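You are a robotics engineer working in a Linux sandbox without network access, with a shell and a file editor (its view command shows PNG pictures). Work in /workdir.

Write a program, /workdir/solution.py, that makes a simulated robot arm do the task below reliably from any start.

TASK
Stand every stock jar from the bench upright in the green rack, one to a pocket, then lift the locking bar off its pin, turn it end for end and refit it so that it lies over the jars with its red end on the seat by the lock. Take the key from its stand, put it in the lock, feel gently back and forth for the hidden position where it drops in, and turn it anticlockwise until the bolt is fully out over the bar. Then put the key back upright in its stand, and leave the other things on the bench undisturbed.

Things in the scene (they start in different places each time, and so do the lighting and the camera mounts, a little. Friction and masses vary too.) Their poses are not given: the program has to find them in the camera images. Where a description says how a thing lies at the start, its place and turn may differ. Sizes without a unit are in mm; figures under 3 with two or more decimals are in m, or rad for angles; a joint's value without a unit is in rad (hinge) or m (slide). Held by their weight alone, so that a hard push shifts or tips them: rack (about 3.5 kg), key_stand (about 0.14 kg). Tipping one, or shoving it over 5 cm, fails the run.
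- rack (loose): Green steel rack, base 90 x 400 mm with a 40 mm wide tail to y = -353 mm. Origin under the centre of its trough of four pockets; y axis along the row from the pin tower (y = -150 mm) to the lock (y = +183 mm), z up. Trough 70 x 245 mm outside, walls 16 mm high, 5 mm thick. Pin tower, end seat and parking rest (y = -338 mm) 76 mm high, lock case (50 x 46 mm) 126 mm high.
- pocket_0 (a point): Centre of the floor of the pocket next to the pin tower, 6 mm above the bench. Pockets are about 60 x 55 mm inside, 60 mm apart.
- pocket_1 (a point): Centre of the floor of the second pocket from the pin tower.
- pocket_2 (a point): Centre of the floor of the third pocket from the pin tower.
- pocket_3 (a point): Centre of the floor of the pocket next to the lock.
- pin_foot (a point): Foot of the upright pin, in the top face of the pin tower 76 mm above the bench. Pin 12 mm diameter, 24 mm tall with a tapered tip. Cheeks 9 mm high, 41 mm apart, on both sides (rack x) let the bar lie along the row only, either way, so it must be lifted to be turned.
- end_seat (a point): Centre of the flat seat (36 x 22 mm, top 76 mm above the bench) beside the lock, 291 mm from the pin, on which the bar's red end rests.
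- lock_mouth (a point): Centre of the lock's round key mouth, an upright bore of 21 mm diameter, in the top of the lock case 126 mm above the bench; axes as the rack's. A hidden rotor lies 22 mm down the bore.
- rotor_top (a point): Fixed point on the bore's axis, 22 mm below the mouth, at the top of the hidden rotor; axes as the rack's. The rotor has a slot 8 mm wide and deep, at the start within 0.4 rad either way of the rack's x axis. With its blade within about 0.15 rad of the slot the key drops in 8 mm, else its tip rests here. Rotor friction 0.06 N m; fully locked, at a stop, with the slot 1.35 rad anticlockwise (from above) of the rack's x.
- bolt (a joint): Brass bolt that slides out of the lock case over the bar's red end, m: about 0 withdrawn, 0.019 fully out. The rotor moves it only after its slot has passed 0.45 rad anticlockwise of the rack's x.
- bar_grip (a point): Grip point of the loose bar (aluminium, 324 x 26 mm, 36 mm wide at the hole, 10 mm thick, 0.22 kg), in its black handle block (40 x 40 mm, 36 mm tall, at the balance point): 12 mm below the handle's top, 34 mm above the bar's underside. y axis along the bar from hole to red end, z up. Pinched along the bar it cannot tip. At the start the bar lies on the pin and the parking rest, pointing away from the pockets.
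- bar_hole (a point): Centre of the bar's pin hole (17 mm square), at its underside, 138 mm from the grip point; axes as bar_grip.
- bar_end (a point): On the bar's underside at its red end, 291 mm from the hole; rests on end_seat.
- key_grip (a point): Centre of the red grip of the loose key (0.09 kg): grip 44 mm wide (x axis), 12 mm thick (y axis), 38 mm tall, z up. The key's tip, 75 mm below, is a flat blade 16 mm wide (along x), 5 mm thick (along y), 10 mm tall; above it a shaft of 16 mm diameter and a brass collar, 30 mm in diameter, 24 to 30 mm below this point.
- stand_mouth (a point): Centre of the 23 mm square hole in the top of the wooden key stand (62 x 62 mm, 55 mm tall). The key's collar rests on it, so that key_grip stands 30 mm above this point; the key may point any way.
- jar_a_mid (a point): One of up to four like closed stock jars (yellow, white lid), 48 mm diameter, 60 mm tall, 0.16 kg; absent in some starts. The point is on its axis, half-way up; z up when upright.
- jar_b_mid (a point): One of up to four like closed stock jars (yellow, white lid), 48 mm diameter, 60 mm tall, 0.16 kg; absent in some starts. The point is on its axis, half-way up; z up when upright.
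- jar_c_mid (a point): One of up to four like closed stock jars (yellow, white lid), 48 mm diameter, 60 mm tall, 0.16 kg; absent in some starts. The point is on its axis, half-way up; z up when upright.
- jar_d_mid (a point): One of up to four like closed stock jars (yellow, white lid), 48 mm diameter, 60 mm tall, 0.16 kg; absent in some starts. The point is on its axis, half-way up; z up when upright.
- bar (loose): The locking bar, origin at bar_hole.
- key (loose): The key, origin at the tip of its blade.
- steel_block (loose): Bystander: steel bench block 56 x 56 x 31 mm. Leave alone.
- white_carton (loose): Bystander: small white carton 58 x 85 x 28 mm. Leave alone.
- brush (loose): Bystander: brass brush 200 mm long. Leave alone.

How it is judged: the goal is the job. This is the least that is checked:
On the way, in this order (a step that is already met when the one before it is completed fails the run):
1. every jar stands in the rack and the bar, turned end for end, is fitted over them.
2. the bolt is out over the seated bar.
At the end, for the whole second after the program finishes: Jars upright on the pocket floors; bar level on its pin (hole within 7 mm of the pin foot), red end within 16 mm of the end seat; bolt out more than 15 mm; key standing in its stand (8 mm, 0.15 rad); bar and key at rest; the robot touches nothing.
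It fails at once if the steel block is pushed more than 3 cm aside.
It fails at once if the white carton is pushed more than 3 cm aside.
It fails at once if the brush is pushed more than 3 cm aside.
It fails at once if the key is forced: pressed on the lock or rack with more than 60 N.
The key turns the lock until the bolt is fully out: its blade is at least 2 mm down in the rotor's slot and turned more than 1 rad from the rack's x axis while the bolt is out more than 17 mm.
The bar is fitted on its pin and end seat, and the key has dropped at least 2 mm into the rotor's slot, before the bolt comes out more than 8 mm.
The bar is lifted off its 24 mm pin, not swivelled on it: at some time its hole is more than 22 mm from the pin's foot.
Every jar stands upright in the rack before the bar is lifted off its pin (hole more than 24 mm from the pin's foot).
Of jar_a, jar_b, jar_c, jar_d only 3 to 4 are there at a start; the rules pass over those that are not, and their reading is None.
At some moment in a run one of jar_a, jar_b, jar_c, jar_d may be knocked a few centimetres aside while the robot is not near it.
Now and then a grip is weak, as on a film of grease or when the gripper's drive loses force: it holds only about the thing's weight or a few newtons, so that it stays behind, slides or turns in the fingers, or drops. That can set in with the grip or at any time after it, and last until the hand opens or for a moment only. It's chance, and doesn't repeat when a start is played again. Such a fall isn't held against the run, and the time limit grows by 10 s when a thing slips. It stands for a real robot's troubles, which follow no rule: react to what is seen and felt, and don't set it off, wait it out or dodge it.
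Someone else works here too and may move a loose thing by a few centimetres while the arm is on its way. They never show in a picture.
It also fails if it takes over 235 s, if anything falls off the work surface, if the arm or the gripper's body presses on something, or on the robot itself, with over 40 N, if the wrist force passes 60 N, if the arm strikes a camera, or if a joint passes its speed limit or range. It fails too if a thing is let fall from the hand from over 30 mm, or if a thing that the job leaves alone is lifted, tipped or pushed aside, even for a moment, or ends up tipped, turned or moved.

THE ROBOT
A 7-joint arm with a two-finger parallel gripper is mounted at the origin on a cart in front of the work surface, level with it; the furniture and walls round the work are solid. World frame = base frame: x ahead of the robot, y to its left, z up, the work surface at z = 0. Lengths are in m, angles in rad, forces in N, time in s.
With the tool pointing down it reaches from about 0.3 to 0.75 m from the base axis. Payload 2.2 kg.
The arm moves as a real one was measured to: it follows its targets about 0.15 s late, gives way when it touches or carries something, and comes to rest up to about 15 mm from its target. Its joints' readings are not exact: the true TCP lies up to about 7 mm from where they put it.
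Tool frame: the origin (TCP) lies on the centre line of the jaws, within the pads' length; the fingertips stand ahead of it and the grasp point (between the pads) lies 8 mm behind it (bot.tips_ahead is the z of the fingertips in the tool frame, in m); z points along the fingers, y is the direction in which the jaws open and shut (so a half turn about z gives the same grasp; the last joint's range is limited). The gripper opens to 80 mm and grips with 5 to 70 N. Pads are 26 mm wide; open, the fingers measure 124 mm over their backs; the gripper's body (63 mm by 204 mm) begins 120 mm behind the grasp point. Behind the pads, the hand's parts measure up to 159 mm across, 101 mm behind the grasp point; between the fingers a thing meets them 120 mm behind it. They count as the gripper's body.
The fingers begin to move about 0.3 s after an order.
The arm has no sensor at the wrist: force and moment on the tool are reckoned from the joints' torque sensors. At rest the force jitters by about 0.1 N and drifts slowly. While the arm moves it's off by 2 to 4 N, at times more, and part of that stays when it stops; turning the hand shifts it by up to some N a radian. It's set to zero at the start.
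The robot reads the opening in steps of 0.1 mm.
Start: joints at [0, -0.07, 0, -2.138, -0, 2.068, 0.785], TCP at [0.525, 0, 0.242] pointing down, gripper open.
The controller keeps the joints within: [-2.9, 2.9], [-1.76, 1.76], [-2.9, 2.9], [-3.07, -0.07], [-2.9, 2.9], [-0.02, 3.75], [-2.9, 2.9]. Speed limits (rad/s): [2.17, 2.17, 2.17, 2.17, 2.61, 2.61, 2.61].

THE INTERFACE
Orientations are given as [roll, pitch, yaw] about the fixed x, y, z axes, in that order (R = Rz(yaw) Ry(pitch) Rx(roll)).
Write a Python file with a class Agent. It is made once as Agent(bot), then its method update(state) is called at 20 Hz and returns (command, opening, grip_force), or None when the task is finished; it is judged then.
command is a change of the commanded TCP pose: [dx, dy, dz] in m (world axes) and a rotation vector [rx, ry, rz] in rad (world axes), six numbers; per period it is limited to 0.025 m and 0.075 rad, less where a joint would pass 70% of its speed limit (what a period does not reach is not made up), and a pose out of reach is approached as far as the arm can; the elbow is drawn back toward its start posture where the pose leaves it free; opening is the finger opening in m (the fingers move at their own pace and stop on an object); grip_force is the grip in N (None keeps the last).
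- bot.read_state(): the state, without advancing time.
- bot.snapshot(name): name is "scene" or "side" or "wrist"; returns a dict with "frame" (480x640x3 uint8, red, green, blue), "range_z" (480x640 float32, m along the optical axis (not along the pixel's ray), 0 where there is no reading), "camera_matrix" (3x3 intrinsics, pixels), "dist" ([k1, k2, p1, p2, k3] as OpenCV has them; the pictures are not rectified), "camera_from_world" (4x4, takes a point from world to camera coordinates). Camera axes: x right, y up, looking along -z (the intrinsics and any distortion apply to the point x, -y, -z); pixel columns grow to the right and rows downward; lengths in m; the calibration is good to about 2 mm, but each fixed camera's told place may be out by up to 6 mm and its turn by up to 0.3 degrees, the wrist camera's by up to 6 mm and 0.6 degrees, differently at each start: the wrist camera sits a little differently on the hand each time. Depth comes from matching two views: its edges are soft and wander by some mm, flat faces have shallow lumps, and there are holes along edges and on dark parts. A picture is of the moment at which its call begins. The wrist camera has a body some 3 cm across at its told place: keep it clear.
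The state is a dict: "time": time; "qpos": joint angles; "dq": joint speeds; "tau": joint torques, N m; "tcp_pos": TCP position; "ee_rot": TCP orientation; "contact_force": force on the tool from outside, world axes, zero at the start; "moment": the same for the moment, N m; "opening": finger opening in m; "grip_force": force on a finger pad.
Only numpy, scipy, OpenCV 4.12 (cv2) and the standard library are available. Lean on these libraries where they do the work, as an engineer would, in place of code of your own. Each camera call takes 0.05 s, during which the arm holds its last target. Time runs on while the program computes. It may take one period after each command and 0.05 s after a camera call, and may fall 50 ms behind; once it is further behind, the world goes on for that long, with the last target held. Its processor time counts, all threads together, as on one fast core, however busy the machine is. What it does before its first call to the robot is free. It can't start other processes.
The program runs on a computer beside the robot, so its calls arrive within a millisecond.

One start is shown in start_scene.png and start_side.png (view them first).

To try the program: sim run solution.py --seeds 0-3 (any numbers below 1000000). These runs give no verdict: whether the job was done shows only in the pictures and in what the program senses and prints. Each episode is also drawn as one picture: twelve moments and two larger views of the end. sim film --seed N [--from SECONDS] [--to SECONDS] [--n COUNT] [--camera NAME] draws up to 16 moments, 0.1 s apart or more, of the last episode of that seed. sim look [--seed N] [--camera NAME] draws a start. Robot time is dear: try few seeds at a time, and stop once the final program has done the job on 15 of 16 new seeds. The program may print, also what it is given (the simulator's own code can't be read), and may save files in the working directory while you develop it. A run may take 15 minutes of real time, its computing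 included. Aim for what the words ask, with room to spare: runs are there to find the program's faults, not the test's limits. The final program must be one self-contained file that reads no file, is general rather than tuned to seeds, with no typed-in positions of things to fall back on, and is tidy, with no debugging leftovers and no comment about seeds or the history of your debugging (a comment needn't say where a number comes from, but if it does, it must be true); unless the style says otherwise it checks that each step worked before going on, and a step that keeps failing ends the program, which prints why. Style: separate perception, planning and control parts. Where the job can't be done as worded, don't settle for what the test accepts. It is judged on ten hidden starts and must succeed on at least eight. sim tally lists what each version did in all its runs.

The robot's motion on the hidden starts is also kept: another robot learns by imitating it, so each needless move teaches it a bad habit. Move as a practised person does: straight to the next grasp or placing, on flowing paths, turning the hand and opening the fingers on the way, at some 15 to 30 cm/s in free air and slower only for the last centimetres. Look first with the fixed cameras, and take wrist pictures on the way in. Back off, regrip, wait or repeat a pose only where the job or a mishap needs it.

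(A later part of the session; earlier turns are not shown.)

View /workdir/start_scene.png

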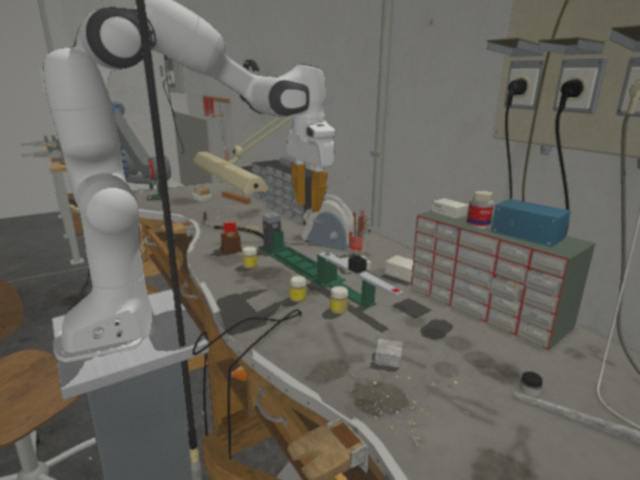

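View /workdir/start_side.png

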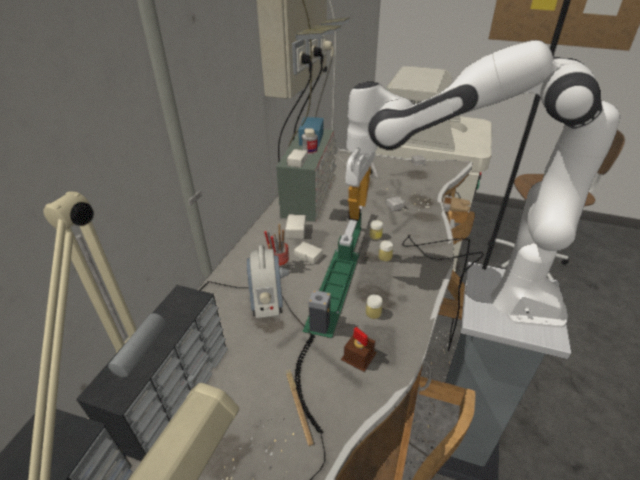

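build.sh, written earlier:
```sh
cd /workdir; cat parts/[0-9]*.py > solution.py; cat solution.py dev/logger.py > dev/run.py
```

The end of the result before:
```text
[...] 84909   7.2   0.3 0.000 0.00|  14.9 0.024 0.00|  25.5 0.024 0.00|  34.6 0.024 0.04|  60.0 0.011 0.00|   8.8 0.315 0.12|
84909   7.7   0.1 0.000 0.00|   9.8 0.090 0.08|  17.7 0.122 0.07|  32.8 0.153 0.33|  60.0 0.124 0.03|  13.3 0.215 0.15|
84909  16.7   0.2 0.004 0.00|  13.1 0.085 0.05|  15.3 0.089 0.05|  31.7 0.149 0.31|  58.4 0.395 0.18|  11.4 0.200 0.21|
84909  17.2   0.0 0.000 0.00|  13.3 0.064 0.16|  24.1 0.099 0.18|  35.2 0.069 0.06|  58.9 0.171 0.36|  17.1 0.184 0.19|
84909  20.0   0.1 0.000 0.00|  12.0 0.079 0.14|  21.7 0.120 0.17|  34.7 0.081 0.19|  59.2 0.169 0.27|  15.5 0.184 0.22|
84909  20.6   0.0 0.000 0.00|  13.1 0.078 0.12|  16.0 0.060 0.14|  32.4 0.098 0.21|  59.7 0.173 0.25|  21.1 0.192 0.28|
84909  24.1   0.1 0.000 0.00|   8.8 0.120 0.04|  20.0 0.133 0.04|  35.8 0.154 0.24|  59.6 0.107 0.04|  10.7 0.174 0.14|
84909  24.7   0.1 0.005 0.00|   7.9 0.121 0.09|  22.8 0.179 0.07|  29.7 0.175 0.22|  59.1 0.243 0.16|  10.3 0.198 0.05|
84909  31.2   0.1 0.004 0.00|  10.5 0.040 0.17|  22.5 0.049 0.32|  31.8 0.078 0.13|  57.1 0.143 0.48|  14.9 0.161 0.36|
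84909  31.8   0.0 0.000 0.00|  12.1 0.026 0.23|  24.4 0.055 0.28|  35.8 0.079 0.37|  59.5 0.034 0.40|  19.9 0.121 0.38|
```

```bash
cd /workdir && sed -i 's/g=fit_shape(v,RACK,f\[0\]@make_pose(\[\*d,0\]),np.array(.*$/g=fit_shape(v,RACK,f[0]@make_pose([*d,0]),np.array([0.02, 0.02, 0.0007, 0.001, 0.001, 0.03]),(.035,.025,.02,.012,.012,.005,.002))/' dev/t6.py && python3 dev/t6.py 95578 69548 84909
```

```text
95578   3.4   0.5 0.023 0.06|   0.6 0.023 0.06|  46.0 0.023 0.46|   0.5 0.023 0.06|  46.0 0.016 0.46|   0.6 0.031 0.06|
95578   3.9   0.0 0.000 0.00|   0.0 0.000 0.00|   0.0 0.000 0.00|  35.8 0.157 0.50|  35.7 0.098 0.31|   0.0 0.004 0.00|
95578   7.5   0.3 0.000 0.00|   0.3 0.000 0.00|   0.2 0.000 0.00|   0.3 0.000 0.00|  33.9 0.230 0.13|   0.2 0.000 0.00|
95578  20.9   0.1 0.000 0.03|   0.1 0.000 0.03|   0.1 0.000 0.03|   0.1 0.000 0.03|   5.9 0.005 0.24|   0.0 0.005 0.03|
95578  21.5   0.4 0.003 0.00|   0.3 0.003 0.03|   1.1 0.003 0.03|  59.2 0.177 0.52|  59.4 0.047 0.06|   0.4 0.000 0.03|
95578  25.7   0.1 0.000 0.00|   0.1 0.000 0.00|   2.2 0.000 0.00|   0.1 0.000 0.00|  43.5 0.304 0.13|   0.1 0.000 0.00|
95578  26.3   0.1 0.003 0.00|   0.1 0.003 0.00|   0.1 0.003 0.00|  35.9 0.068 0.11|  57.6 0.083 0.13|   0.1 0.000 0.00|
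95578  26.7   0.1 0.000 0.00|   0.1 0.000 0.00|   0.1 0.000 0.00|  65.5 0.228 0.23|  43.7 0.076 0.22|   0.1 0.000 0.00|
95578  26.9   0.1 0.000 0.00|   0.1 0.000 0.00|   0.1 0.000 0.00|  66.8 0.234 0.28|  43.7 0.076 0.19|   0.1 0.000 0.00|
95578  32.5   0.3 0.000 0.00|   0.3 0.000 0.00|   0.3 0.000 0.00|  12.3 0.039 0.00|  39.9 0.252 0.08|   0.3 0.000 0.00|
95578  33.0   0.1 0.000 0.00|   0.7 0.000 0.00|  11.1 0.067 0.11|  35.1 0.076 0.03|  55.1 0.197 0.41|   0.1 0.000 0.00|
95578  33.5   0.1 0.000 0.03|   0.1 0.000 0.03|   0.1 0.000 0.03|   0.1 0.000 0.03|  58.8 0.112 0.15|   0.1 0.000 0.03|
95578  34.4   0.1 0.000 0.03|   0.1 0.000 0.03|   0.1 0.000 0.03|  21.9 0.043 0.17|  57.8 0.102 0.17|   0.1 0.000 0.03|
95578  37.3   0.1 0.000 0.00|   0.1 0.000 0.00|   0.1 0.000 0.00|   0.1 0.000 0.00|  12.0 0.048 0.18|   0.1 0.000 0.00|
95578  37.7   0.7 0.000 0.00|   0.1 0.000 0.00|   0.6 0.000 0.00|   0.1 0.000 0.00|  23.5 0.121 0.22|   0.7 0.000 0.03|
95578  41.0   0.0 0.008 0.00|   0.1 0.008 0.00|   0.1 0.008 0.00|  22.1 0.064 0.09|  57.1 0.143 0.09|   0.3 0.000 0.00|
95578  41.5   0.2 0.004 0.02|   0.2 0.004 0.02|   0.2 0.004 0.02|  46.0 0.240 0.33|  12.7 0.140 0.07|   0.1 0.000 0.02|
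95578  47.9   0.1 0.005 0.00|   0.1 0.005 0.00|   0.0 0.002 0.00|   0.0 0.007 0.00|  45.0 0.098 0.32|   0.1 0.005 0.00|
95578  48.4   0.1 0.000 0.00|   0.1 0.000 0.00|   0.0 0.000 0.00|  35.7 0.160 0.35|  36.0 0.057 0.32|   0.0 0.000 0.00|
95578  49.1   0.0 0.004 0.00|   0.0 0.004 0.00|   0.0 0.004 0.00|  35.7 0.103 0.36|  35.9 0.036 0.30|   0.0 0.000 0.00|
95578  50.0   0.1 0.000 0.00|   0.1 0.000 0.00|   0.1 0.000 0.00|  35.8 0.125 0.33|  35.9 0.048 0.31|   0.2 0.004 0.00|
95578  50.5   0.1 0.000 0.00|   0.1 0.000 0.00|   0.1 0.000 0.00|  36.0 0.106 0.37|  35.9 0.048 0.30|   0.1 0.000 0.00|
95578  50.7   0.0 0.004 0.02|   0.0 0.004 0.02|   0.0 0.004 0.02|  36.0 0.116 0.37|  35.9 0.047 0.32|   0.0 0.004 0.02|
69548   2.8   0.1 0.000 0.00|   1.2 0.000 0.00|  20.6 0.131 0.19|  33.7 0.118 0.05|  43.9 0.150 0.29|   0.1 0.000 0.00|
69548   3.3   0.1 0.000 0.00|   0.1 0.000 0.00|   0.1 0.000 0.00|  33.4 0.180 0.21|  44.4 0.100 0.15|   0.1 0.000 0.00|
69548   8.2   0.4 0.000 0.00|   0.4 0.000 0.00|   0.4 0.000 0.00|   9.3 0.054 0.05|  15.8 0.091 0.17|   0.4 0.000 0.00|
69548   8.8   0.1 0.000 0.00|   0.2 0.000 0.00|   0.2 0.000 0.00|  22.3 0.073 0.03|  57.9 0.114 0.14|   0.0 0.000 0.00|
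69548  14.7   0.2 0.000 0.00|   0.1 0.005 0.00|   0.2 0.000 0.00|  14.2 0.040 0.20|   9.8 0.034 0.20|   0.2 0.000 0.00|
69548  15.2   0.2 0.000 0.00|  10.1 0.054 0.05|  19.5 0.065 0.06|  55.3 0.005 0.13|  55.8 0.171 0.28|   0.2 0.003 0.00|
69548  18.3   0.0 0.000 0.00|   0.1 0.000 0.00|   0.1 0.000 0.00|  13.7 0.043 0.11|   9.4 0.032 0.09|   0.1 0.000 0.00|
69548  18.7   0.1 0.000 0.03|   0.1 0.000 0.03|   0.1 0.000 0.03|   0.1 0.004 0.03|  17.2 0.087 0.15|   0.2 0.000 0.03|
69548  22.0   0.1 0.000 0.00|   0.1 0.000 0.00|   0.1 0.000 0.00|  22.0 0.079 0.21|  60.2 0.118 0.06|   0.0 0.000 0.00|
69548  22.5   0.2 0.000 0.00|   0.2 0.000 0.00|   0.2 0.000 0.00|  46.0 0.254 0.37|  43.9 0.200 0.08|   0.2 0.004 0.00|
69548  28.8   0.0 0.004 0.02|   0.1 0.004 0.02|   0.1 0.004 0.02|  35.2 0.261 0.29|  36.7 0.013 0.31|   0.1 0.008 0.02|
69548  29.3   0.0 0.000 0.00|   0.0 0.004 0.00|   0.0 0.000 0.00|  36.0 0.135 0.40|  35.9 0.029 0.29|   0.1 0.000 0.00|
84909   3.2   0.2 0.000 0.02|   0.0 0.000 0.03|   0.0 0.000 0.03|  20.8 0.110 0.31|   0.1 0.000 0.03|   0.1 0.000 0.03|
84909   7.2   0.3 0.000 0.00|  14.9 0.024 0.00|  25.8 0.026 0.00|  34.2 0.024 0.04|  59.9 0.011 0.00|   0.3 0.000 0.00|
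84909   7.7   0.1 0.000 0.00|   0.2 0.000 0.00|   0.3 0.000 0.00|  58.5 0.162 0.40|  59.1 0.119 0.03|   0.1 0.000 0.00|
84909  16.7   0.2 0.004 0.00|   0.1 0.008 0.00|   0.2 0.008 0.00|   8.0 0.018 0.13|   0.2 0.004 0.00|   0.3 0.000 0.00|
84909  17.2   0.1 0.000 0.00|  10.0 0.055 0.16|  28.9 0.113 0.22|  40.1 0.066 0.07|  54.3 0.170 0.37|   0.3 0.000 0.00|
84909  20.0   0.0 0.003 0.00|   0.0 0.003 0.00|   0.0 0.000 0.00|  16.1 0.066 0.13|  55.3 0.135 0.32|   0.1 0.003 0.00|
84909  20.6   0.1 0.003 0.00|   0.2 0.000 0.00|   0.2 0.000 0.00|  16.1 0.061 0.11|  15.6 0.061 0.14|   0.1 0.003 0.00|
84909  24.1   0.1 0.003 0.00|   0.1 0.003 0.00|   0.2 0.000 0.00|  45.5 0.167 0.30|  56.6 0.103 0.05|   0.2 0.000 0.00|
84909  24.7   0.1 0.000 0.00|   0.0 0.000 0.00|   0.0 0.000 0.00|  46.1 0.224 0.29|  24.7 0.151 0.08|   0.1 0.004 0.00|
84909  31.2   0.0 0.014 0.00|   0.1 0.004 0.00|   0.0 0.018 0.00|   0.0 0.009 0.00|  36.1 0.102 0.36|   0.0 0.005 0.00|
84909  31.8   0.1 0.000 0.02|   0.0 0.000 0.00|   0.1 0.004 0.00|  35.9 0.135 0.38|  36.0 0.053 0.30|   0.1 0.000 0.00|
```

```bash
cd /workdir && cat > /tmp/e2.py <<'E'
import sys; sys.path.append('dev')
from ed import sub
sub('2b_find','''        fit = good_fit(view, RACK, self.rack, np.array([0.003, 0.003, 0.0007, 0.001, 0.001, 0.006]))
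        if fit is None or fit.stray > 0.04:
            return False
        self.move_rack(fit.pose)
        return True
''','''        for slack, reaches in ((0.003, NEAR_REACHES), (0.02, (0.035, 0.025) + WIDE_REACHES)):
            doubt = np.array([slack, slack, 0.0007, 0.001, 0.001, 2 * slack])
            fit = good_fit(view, RACK, self.rack, doubt, reaches)
            if fit and fit.stray < 0.035:
                self.move_rack(fit.pose)
                return True
        return False
''')
sub('2a_view','''WIDE_REACHES = (0.02, 0.012, 0.012, 0.005, 0.002)''','''NEAR_REACHES = (0.012, 0.005, 0.002)
WIDE_REACHES = (0.02, 0.012) + NEAR_REACHES''')
sub('2a_view','reaches=(0.012, 0.005, 0.002), count','reaches=NEAR_REACHES, count')
E
python3 /tmp/e2.py; sh dev/build.sh; cat dev/build.sh
cat > dev/inject.py <<'E'

# ---- fault injection: loosen the fingers for a moment ----
_Logged=Agent
class Agent(_Logged):
    def __init__(s,bot): super().__init__(bot); s.todo=list(_FAULTS); s.t0=None; s.cur=None; s.until=0
    def update(s,st):
        r=super().update(st)
        if r is None or s.hand is None: return r
        load=s.hand.load
        if load is not s.cur: s.cur,s.t0=load,st['time']
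        if load and s.todo and load.kind.name==s.todo[0][0] and load.is_square and st['time']>s.t0+s.todo[0][1]:
            s.todo.pop(0); s.until=st['time']+.3; s.w=load.width+.004; print('inject',round(st['time'],2),load.kind.name,np.round(s.arm.stance,3))
        if st['time']<s.until: return r[0],s.w,r[2]
        return r
E
cat > dev/fault.sh <<'E'
# usage: fault.sh seed "[('jar',0.5)]"
sh dev/build.sh; (cat dev/run.py; echo "_FAULTS=$2"; cat dev/inject.py) > dev/faulty.py; sim run dev/faulty.py --seeds $1
E
sh dev/fault.sh 9 "[('jar',0.6),('bar',1.0),('key',0.8)]"
```

```text
cd /workdir; cat parts/[0-9]*.py > solution.py; cat solution.py dev/logger.py > dev/run.py
seed 9: ran (15.61 s, 0.31 s of it while the program computed)
  peaks (forces smoothed over 0.04 s; joint_speed as a share of its limit): {'wrist_N': 12.44, 'joint_speed': 0.39}
  printed:
    inject 3.28 jar [ 0.486  0.16   0.088  0.003 -0.011  1.675]
    4.0 s, racking jar 1: the jar caught on the pocket's wall
    5.4 s, racking jar 1: the wrist camera does not show what the hand is going for
    6.9 s, racking jar 1: the wrist camera does not show what the hand is going for
    8.3 s, racking jar 1: the wrist camera does not show what the hand is going for
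    9.8 s, racking jar 1: the wrist camera does not show what the hand is going for
    11.3 s, racking jar 1: the wrist camera does not show what the hand is going for
    12.7 s, racking jar 1: the wrist camera does not show what the hand is going for
    14.2 s, racking jar 1: the wrist camera does not show what the hand is going for
    14.2 s: giving up: racking jar 1 failed 8 times; the last time: the wrist camera does not show what the hand is going for
    /workdir/data/run_91363.pkl
seed 9 drawn, picture: /workdir/pics/film_21_9.png
1 run
```

```bash
cd /workdir && python3 dev/pl.py last 2 8; python3 dev/shots.py last 2.5 8 | cut -c1-170
```

View /workdir/pics/a.png

View /workdir/pics/b.png

```text
2.03 take/wait | 2.63 travel/wait | 2.78 travel/look | 2.83 travel/wait | 3.33 travel/look | 3.38 lower/wait_for_path/wait | 3.63 lower/wait | 4.03 wait | 4.58 travel/look | 4.73 travel/wait_for_path/wait | 5.33 travel/look | 5.38 wait | 5.98 travel/wait | 6.23 travel/look | 6.28 travel/wait_for_path/wait | 6.78 travel/look | 6.83 wait | 7.43 travel/wait | 7.68 travel/look | 7.73 travel/wait_for_path/wait | t 2.83 wrist
    RACK good [580.7   38.37   0.33] d [-0.72  0.72  0.11 -0.01 -0.01  0.94] sup 1.00 stray 0.00 hol 0.00 [0.98 0.37]
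    JAR good [449.22 203.43  31.  ] d [-0.   -0.81 -0.15 -2.35 -0.2  -0.01] sup 0.97 stray 0.00 hol 0.00 [0.27 0.28]
t 3.38 wrist
    RACK good [581.66  38.31   0.22] d [ 0.96 -0.06 -0.11 -0.03 -0.07  1.52] sup 0.80 stray 0.00 hol 0.00 [0.34 0.27]
    JAR good [507.   143.29  84.98] d [-0.01  0.06  0.04 -2.82 -0.24 -0.02] sup 0.97 stray 0.01 hol 0.00 [0.25 0.28]
t 4.73 wrist
    RACK good [581.    38.96   0.33] d [-0.66  0.65  0.12 -0.05  0.02 -1.39] sup 0.76 stray 0.00 hol 0.00 [0.21 0.42]
    JAR BAD [572.47 131.47  63.51] d [-0.44  3.24  3.84 -2.51 -0.34 -0.01] sup 0.90 stray 0.19 hol 0.53 [0.39 0.34]
    JAR BAD [572.47 131.89  63.52] d [ -0.44   3.66   3.84 -20.95  -2.18  -0.11] sup 0.88 stray 0.24 hol 0.55 [0.43 0.35]
t 5.38 wrist
    RACK good [580.89  38.99   0.34] d [-0.11  0.03  0.01 -0.09 -0.05 -0.09] sup 0.76 stray 0.00 hol 0.00 [0.15 0.31]
    JAR BAD [572.74 131.1  102.02] d [-0.32  2.68  3.93 -2.99 -0.37 -0.01] sup 0.92 stray 0.19 hol 0.49 [0.61 0.4 ]
    JAR BAD [572.76 131.94 101.99] d [ -0.29   3.53   3.91 -13.68  -1.47  -0.05] sup 0.88 stray 0.21 hol 0.54 [0.51 0.39]
t 6.28 wrist
    RACK good [580.89  39.04   0.35] d [-0.    0.05  0.   -0.14 -0.01 -0.22] sup 0.74 stray 0.00 hol 0.00 [0.15 0.32]
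    JAR BAD [572.12 131.67 113.04] d [-0.27  3.35  3.93 -2.3  -0.36 -0.  ] sup 0.91 stray 0.24 hol 0.52 [0.47 0.37]
    JAR BAD [571.85 131.55 113.  ] d [ -0.54   3.23   3.89 -12.98  -1.49  -0.01] sup 0.90 stray 0.21 hol 0.50 [0.52 0.37]
t 6.83 wrist
    RACK good [580.9   39.05   0.36] d [ 0.01  0.    0.02 -0.01 -0.04  0.11] sup 0.77 stray 0.00 hol 0.00 [0.15 0.31]
    JAR BAD [572.57 131.4  100.91] d [-0.3   2.94  3.96 -3.49 -0.35 -0.01] sup 0.92 stray 0.17 hol 0.55 [0.6  0.39]
    JAR BAD [572.56 132.15 100.88] d [ -0.31   3.69   3.93 -17.36  -1.87  -0.04] sup 0.90 stray 0.23 hol 0.55 [0.47 0.36]
t 7.73 wrist
    RACK good [580.88  38.98   0.35] d [-0.02 -0.07 -0.02 -0.16 -0.05 -0.22] sup 0.76 stray 0.00 hol 0.00 [0.15 0.32]
    JAR BAD [571.88 131.68 113.45] d [-0.28  3.34  3.96 -2.16 -0.29 -0.  ] sup 0.89 stray 0.21 hol 0.51 [0.49 0.38]
    JAR BAD [571.85 131.97 113.4 ] d [ -0.31   3.63   3.91 -14.99  -1.53  -0.01] sup 0.89 stray 0.25 hol 0.55 [0.49 0.38]
```

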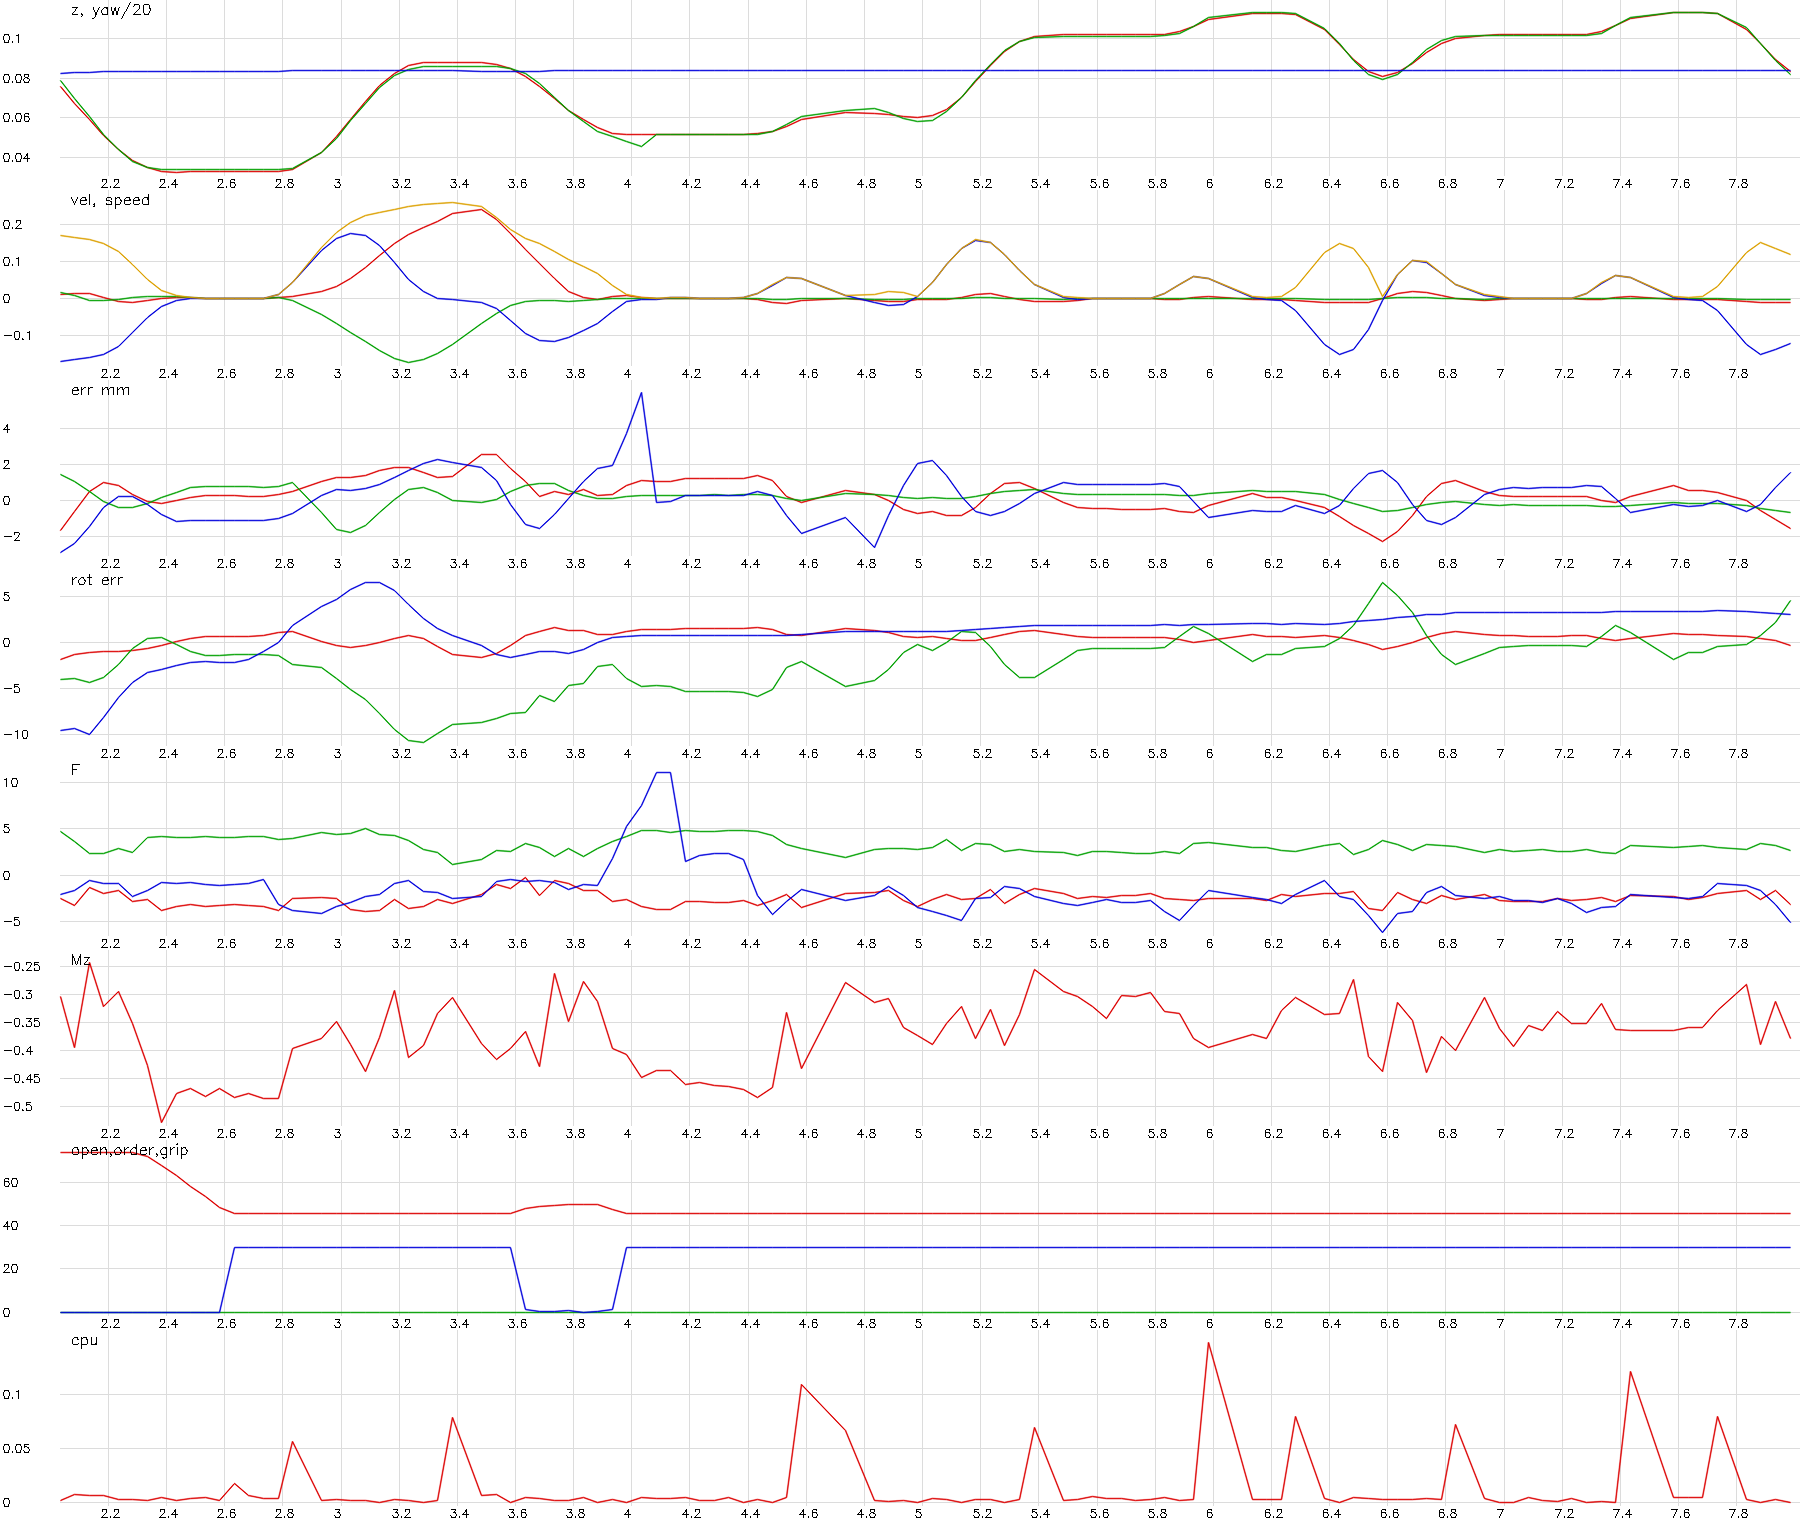

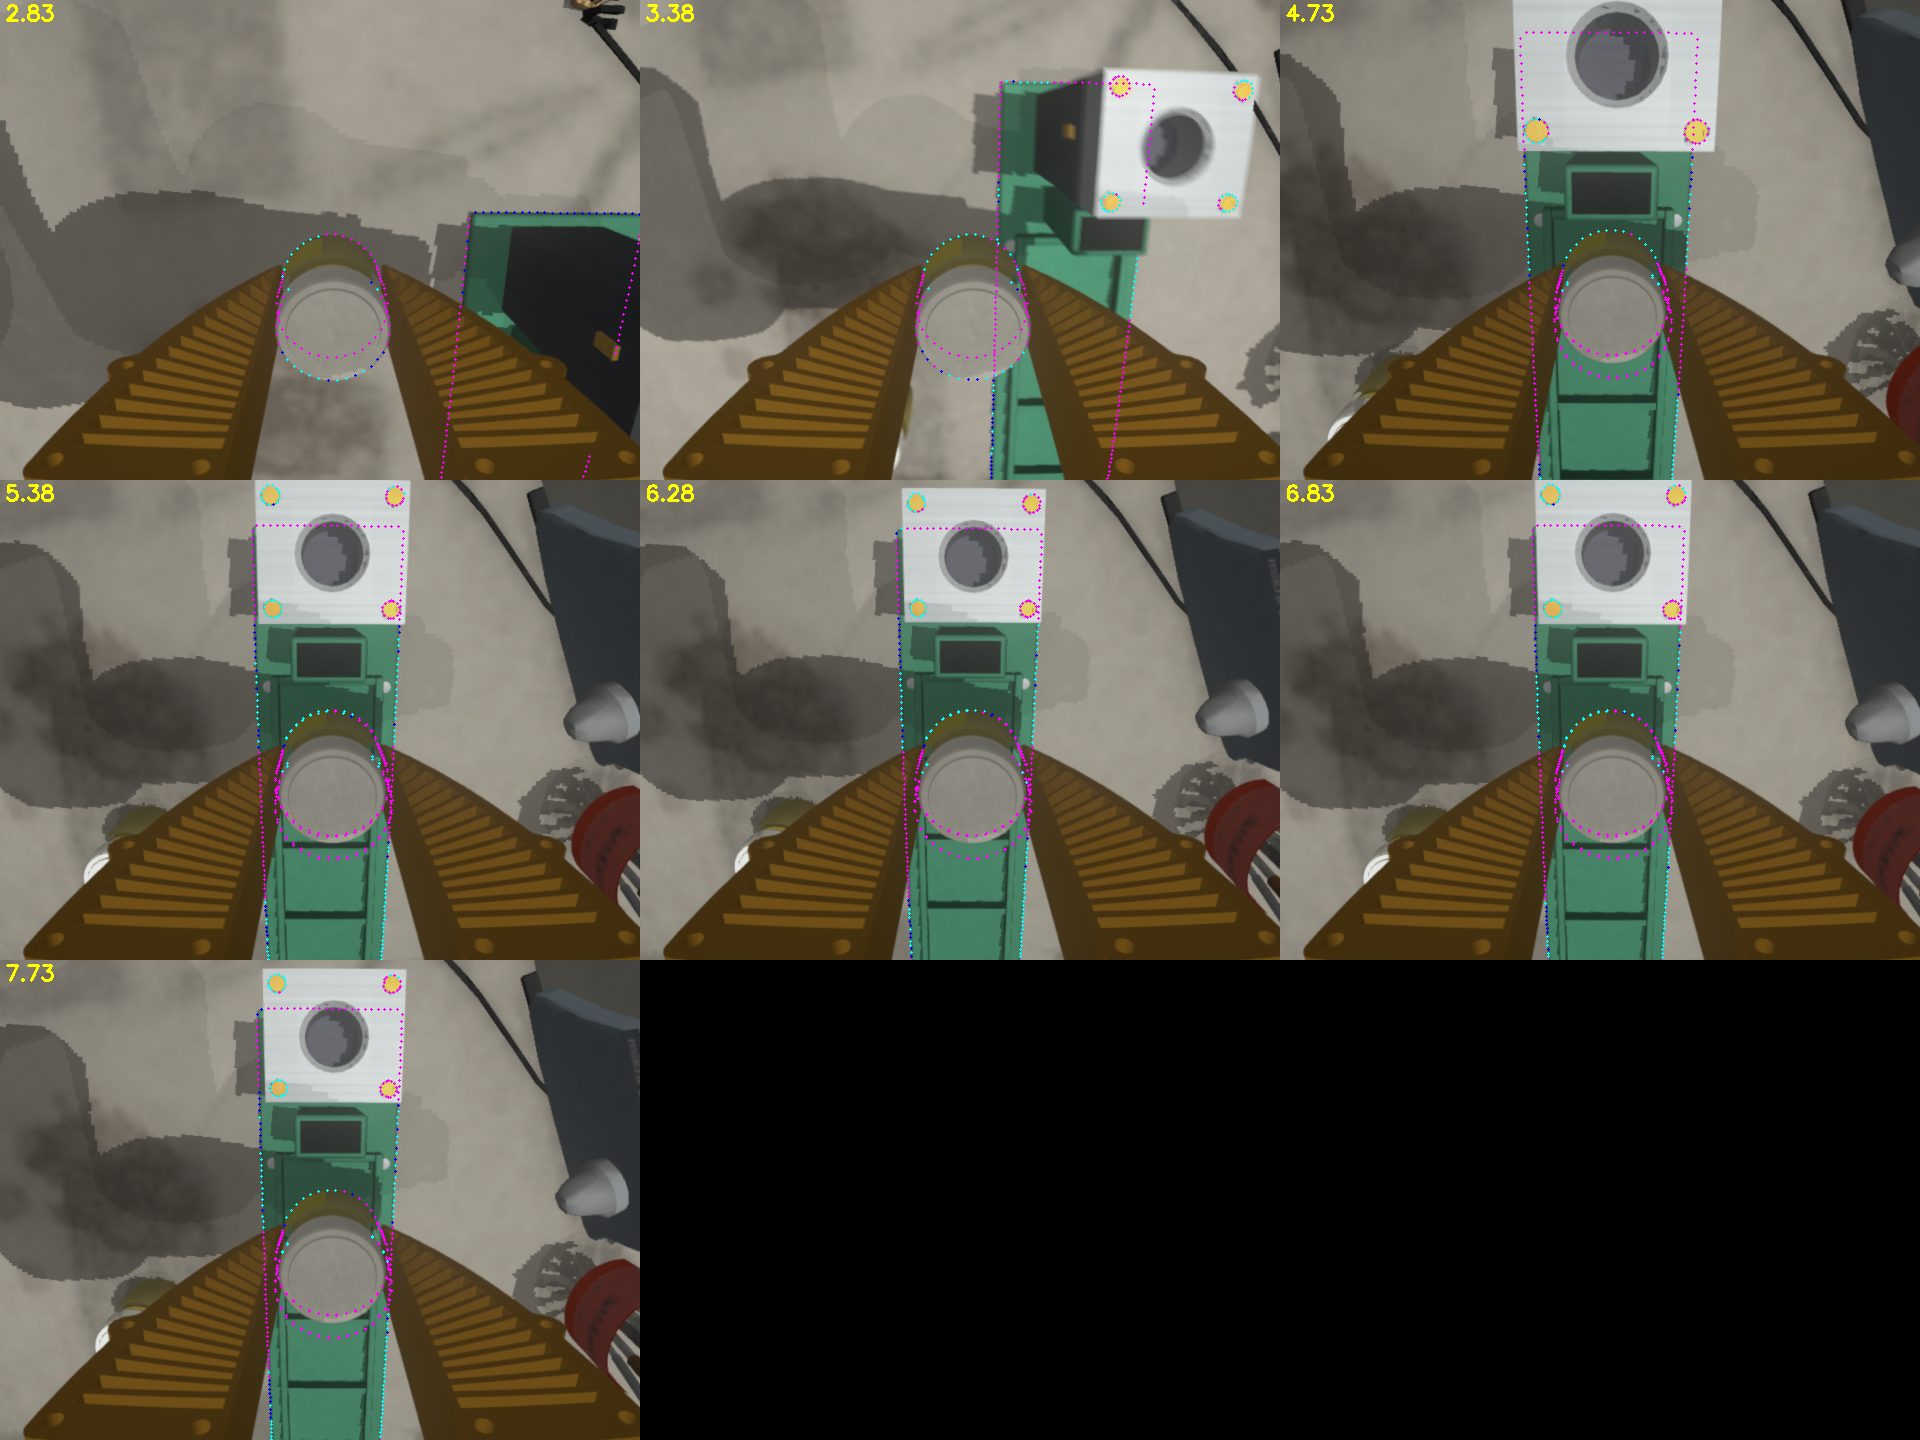

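```bash
cd /workdir && cat > /tmp/e3.py <<'E'
import sys; sys.path.append('dev')
from ed import sub
s=open('parts/4b_skills.py').read()
a=s.index("class Load:"); b=s.index("class Hand:")
sub('4b_skills',s[a:b],'')
open('parts/2b_find.py','a').write('''class Load:
    """The thing in the hand: its pose in the tool frame, and the axis on which it is pinched."""

    def __init__(self, thing, jaws, hand_pose, width):
        self.thing, self.kind, self.width = thing, thing.kind, width
        self.unseen = 0             # pictures in a row in which it could not be measured
        held = inverse(hand_pose) @ thing.pose
        if self.kind is JAR_KIND:
            held = held @ upright(np.zeros(3), np.arctan2(jaws[0], -jaws[1]))
        self.axis = 1 if self.kind is JAR_KIND else int(np.abs(jaws).argmax())
        if self.kind is KEY_KIND and held[1, self.axis] > 0:
            held = held @ upright(np.zeros(3), np.pi)
        # The jaws centre the thing and square it to the pads.
        squared = turn(turn_between(held[:3, self.axis], np.array([0.0, np.sign(held[1, self.axis]), 0.0])))
        self.held = make_pose(held[:3, 3] * [1, 0, 1], squared @ held[:3, :3])

    @property
    def is_square(self):
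        """Whether it is held in the usual way, from its top."""
        return self.unseen < 3 and self.axis == self.kind.jaws[0] and self.held[2, 2] < -np.cos(0.25)

    def points(self):
        return apply(self.held, self.kind.shape.sparse_skin)

    def measure(self, view):
        """Measure how it lies in the fingers, in which it may have slid or turned; whether it is seen."""
        expected = view.hand @ self.held
        found = self.fit(view, expected, 0.004, 0.008, (0.005, 0.002))
        if found is None or norm((found.pose - expected)[:3, 3]) > 0.0025:
            found = self.fit_slipped(view)
            if found and norm(twist_between(expected, found.pose)[3:]) < 0.06:      # it has only slid
                expected[:3, 3] = found.pose[:3, 3]
                found = self.fit(view, expected, 0.004, 0.012, (0.005, 0.002)) or found
        if found:
            self.held = inverse(view.hand) @ found.pose
        self.unseen = 0 if found else self.unseen + 1
        return found is not None

    def fit(self, view, guess, slide, swivel, reaches):
        doubt = np.array([slide, slide, slide, 0.002, 0.002, 0.002])
        doubt[[self.axis, 3 + self.axis]] = 0.0005, swivel
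        return good_fit(view, self.kind.shape, guess, doubt, reaches)

    def fit_slipped(self, view):
        """Try all the ways in which it could have moved between the pads."""
        points, colours = points_about(view, self.kind.shape, view.hand @ self.held, 0.03, 80)
        if len(points) < 25:
            return None
        poses = [view.hand @ displaced(self.held, np.array([x, 0, z, 0, swivel, 0]))
                 for swivel in (0, -0.3, 0.3, -0.6, 0.6, -1.0, 1.0) for x in (0, -0.008, 0.008)
                 for z in np.arange(-0.012, 0.03, 0.004)]
        fits = (self.fit(view, pose, 0.02, 0.4, NEAR_REACHES + (0.002,))
                for pose in ranked(self.kind.shape, poses, points, colours, 0.006)[:3])
        return next(filter(None, fits), None)


''')
sub('4b_skills','Load(thing, grasp, arm.pose','Load(thing, grasp.jaws, arm.pose')
sub('5_job','''            seen = see_target(view) & hand.load.measure(view)
            if was_square and not hand.load.is_square:
                raise Mishap(f"the {hand.load.kind.name} has turned in the fingers")
            return stance() if seen else None
''','''            target_seen, load_seen = see_target(view), hand.load.measure(view)
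            if was_square and not hand.load.is_square:
                raise Mishap(f"the {hand.load.kind.name} has turned in the fingers")
            return stance() if target_seen and (load_seen or not was_square) else None
''')
sub('5_job','''hand, load, hover = self.hand, self.hand.load, 0.012
''','''hand, load, hover = self.hand, self.hand.load, 0.03
''')
sub('5_job','''        yield from self.bring(lambda: displaced(target, rise(hover - 0.003)), lambda view: True, 0.02, leads=(0.7, 0.25))
        yield from self.seat(hover, 0.04, 4.0, 0.008, f"the {load.kind.name} did not come down to the bench")
''','''        yield from self.bring(lambda: displaced(target, rise(hover)), lambda view: True, 0.01, leads=(0.7, 0.25))
        yield from hand.lower(hover + 0.008, 0.05, 4.0)
''')
E
python3 /tmp/e3.py; tail -c 300 parts/2b_find.py | cat -A | tail -4; grep -n -B4 "^class Load" parts/2b_find.py
cat > dev/t7.py <<'E'
import sys
from pt import *
log,shots,fits=load('91363')
seen=set()
for i,n,guess,f,vp,hand in fits:
    s=shots[i]
    if n!='JAR' or s['state']['time']<4 or i in seen or s['name']!='wrist': continue
    seen.add(i)
    v=View(s,Lens(s,2),vp); v.hand=hand; x,y,z=v.in_frame(hand).T
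    v.keep(~((np.abs(x)<.018)&(z<.014)&(np.abs(y)>s['state']['opening']/2-.002)&(v.colours&(BRASS|WOOD|YELLOW)>0))&(z>-.07))
    L=Load(Thing(JAR_KIND,guess),np.array([0,-1,0]),hand,.046); h=L.held.copy(); t=time.process_time(); ok=L.measure(v)
    print(ok,twist_between(h,L.held)*1000,round(time.process_time()-t,3))
E
python3 dev/t7.py
```

```text
                for pose in ranked(self.kind.shape, poses, points, colours, 0.006)[:3])$
        return next(filter(None, fits), None)$
$
$
334-                if not self.accept(jar, fit) and view.seen_through(apply(jar.pose, JAR.flesh)) > 0.3:
335-                    jar.pocket, jar.lost = None, True
336-
337-
338:class Load:
True [-0.3  -0.03 12.88  0.01 -5.43 -0.  ] 0.062
True [-0.37 -0.06 12.85 -0.06 -5.06 -0.  ] 0.05
True [-0.39 -0.11 12.89 -0.07 -4.68 -0.  ] 0.063
True [-0.38 -0.1  12.88 -0.03 -5.4  -0.  ] 0.064
True [-0.36 -0.09 12.88  0.04 -3.77  0.  ] 0.064
True [-0.32 -0.1  12.85 -0.06 -5.36 -0.  ] 0.046
True [-0.36 -0.02 12.94 -0.05 -2.52 -0.  ] 0.049
True [-0.38 -0.1  12.89  0.02 -5.64  0.  ] 0.064
True [-0.33 -0.06 12.9  -0.04 -6.68 -0.  ] 0.049
True [-0.39 -0.13 12.9   0.01 -5.71  0.  ] 0.064
True [-0.35 -0.06 12.95  0.02 -5.38 -0.  ] 0.049
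True [-0.41 -0.16 12.9   0.05 -5.87  0.  ] 0.071
True [-0.27 -0.04 12.91 -0.04 -4.88 -0.  ] 0.052
True [-0.39 -0.13 12.82 -0.02 -4.19 -0.  ] 0.05
```

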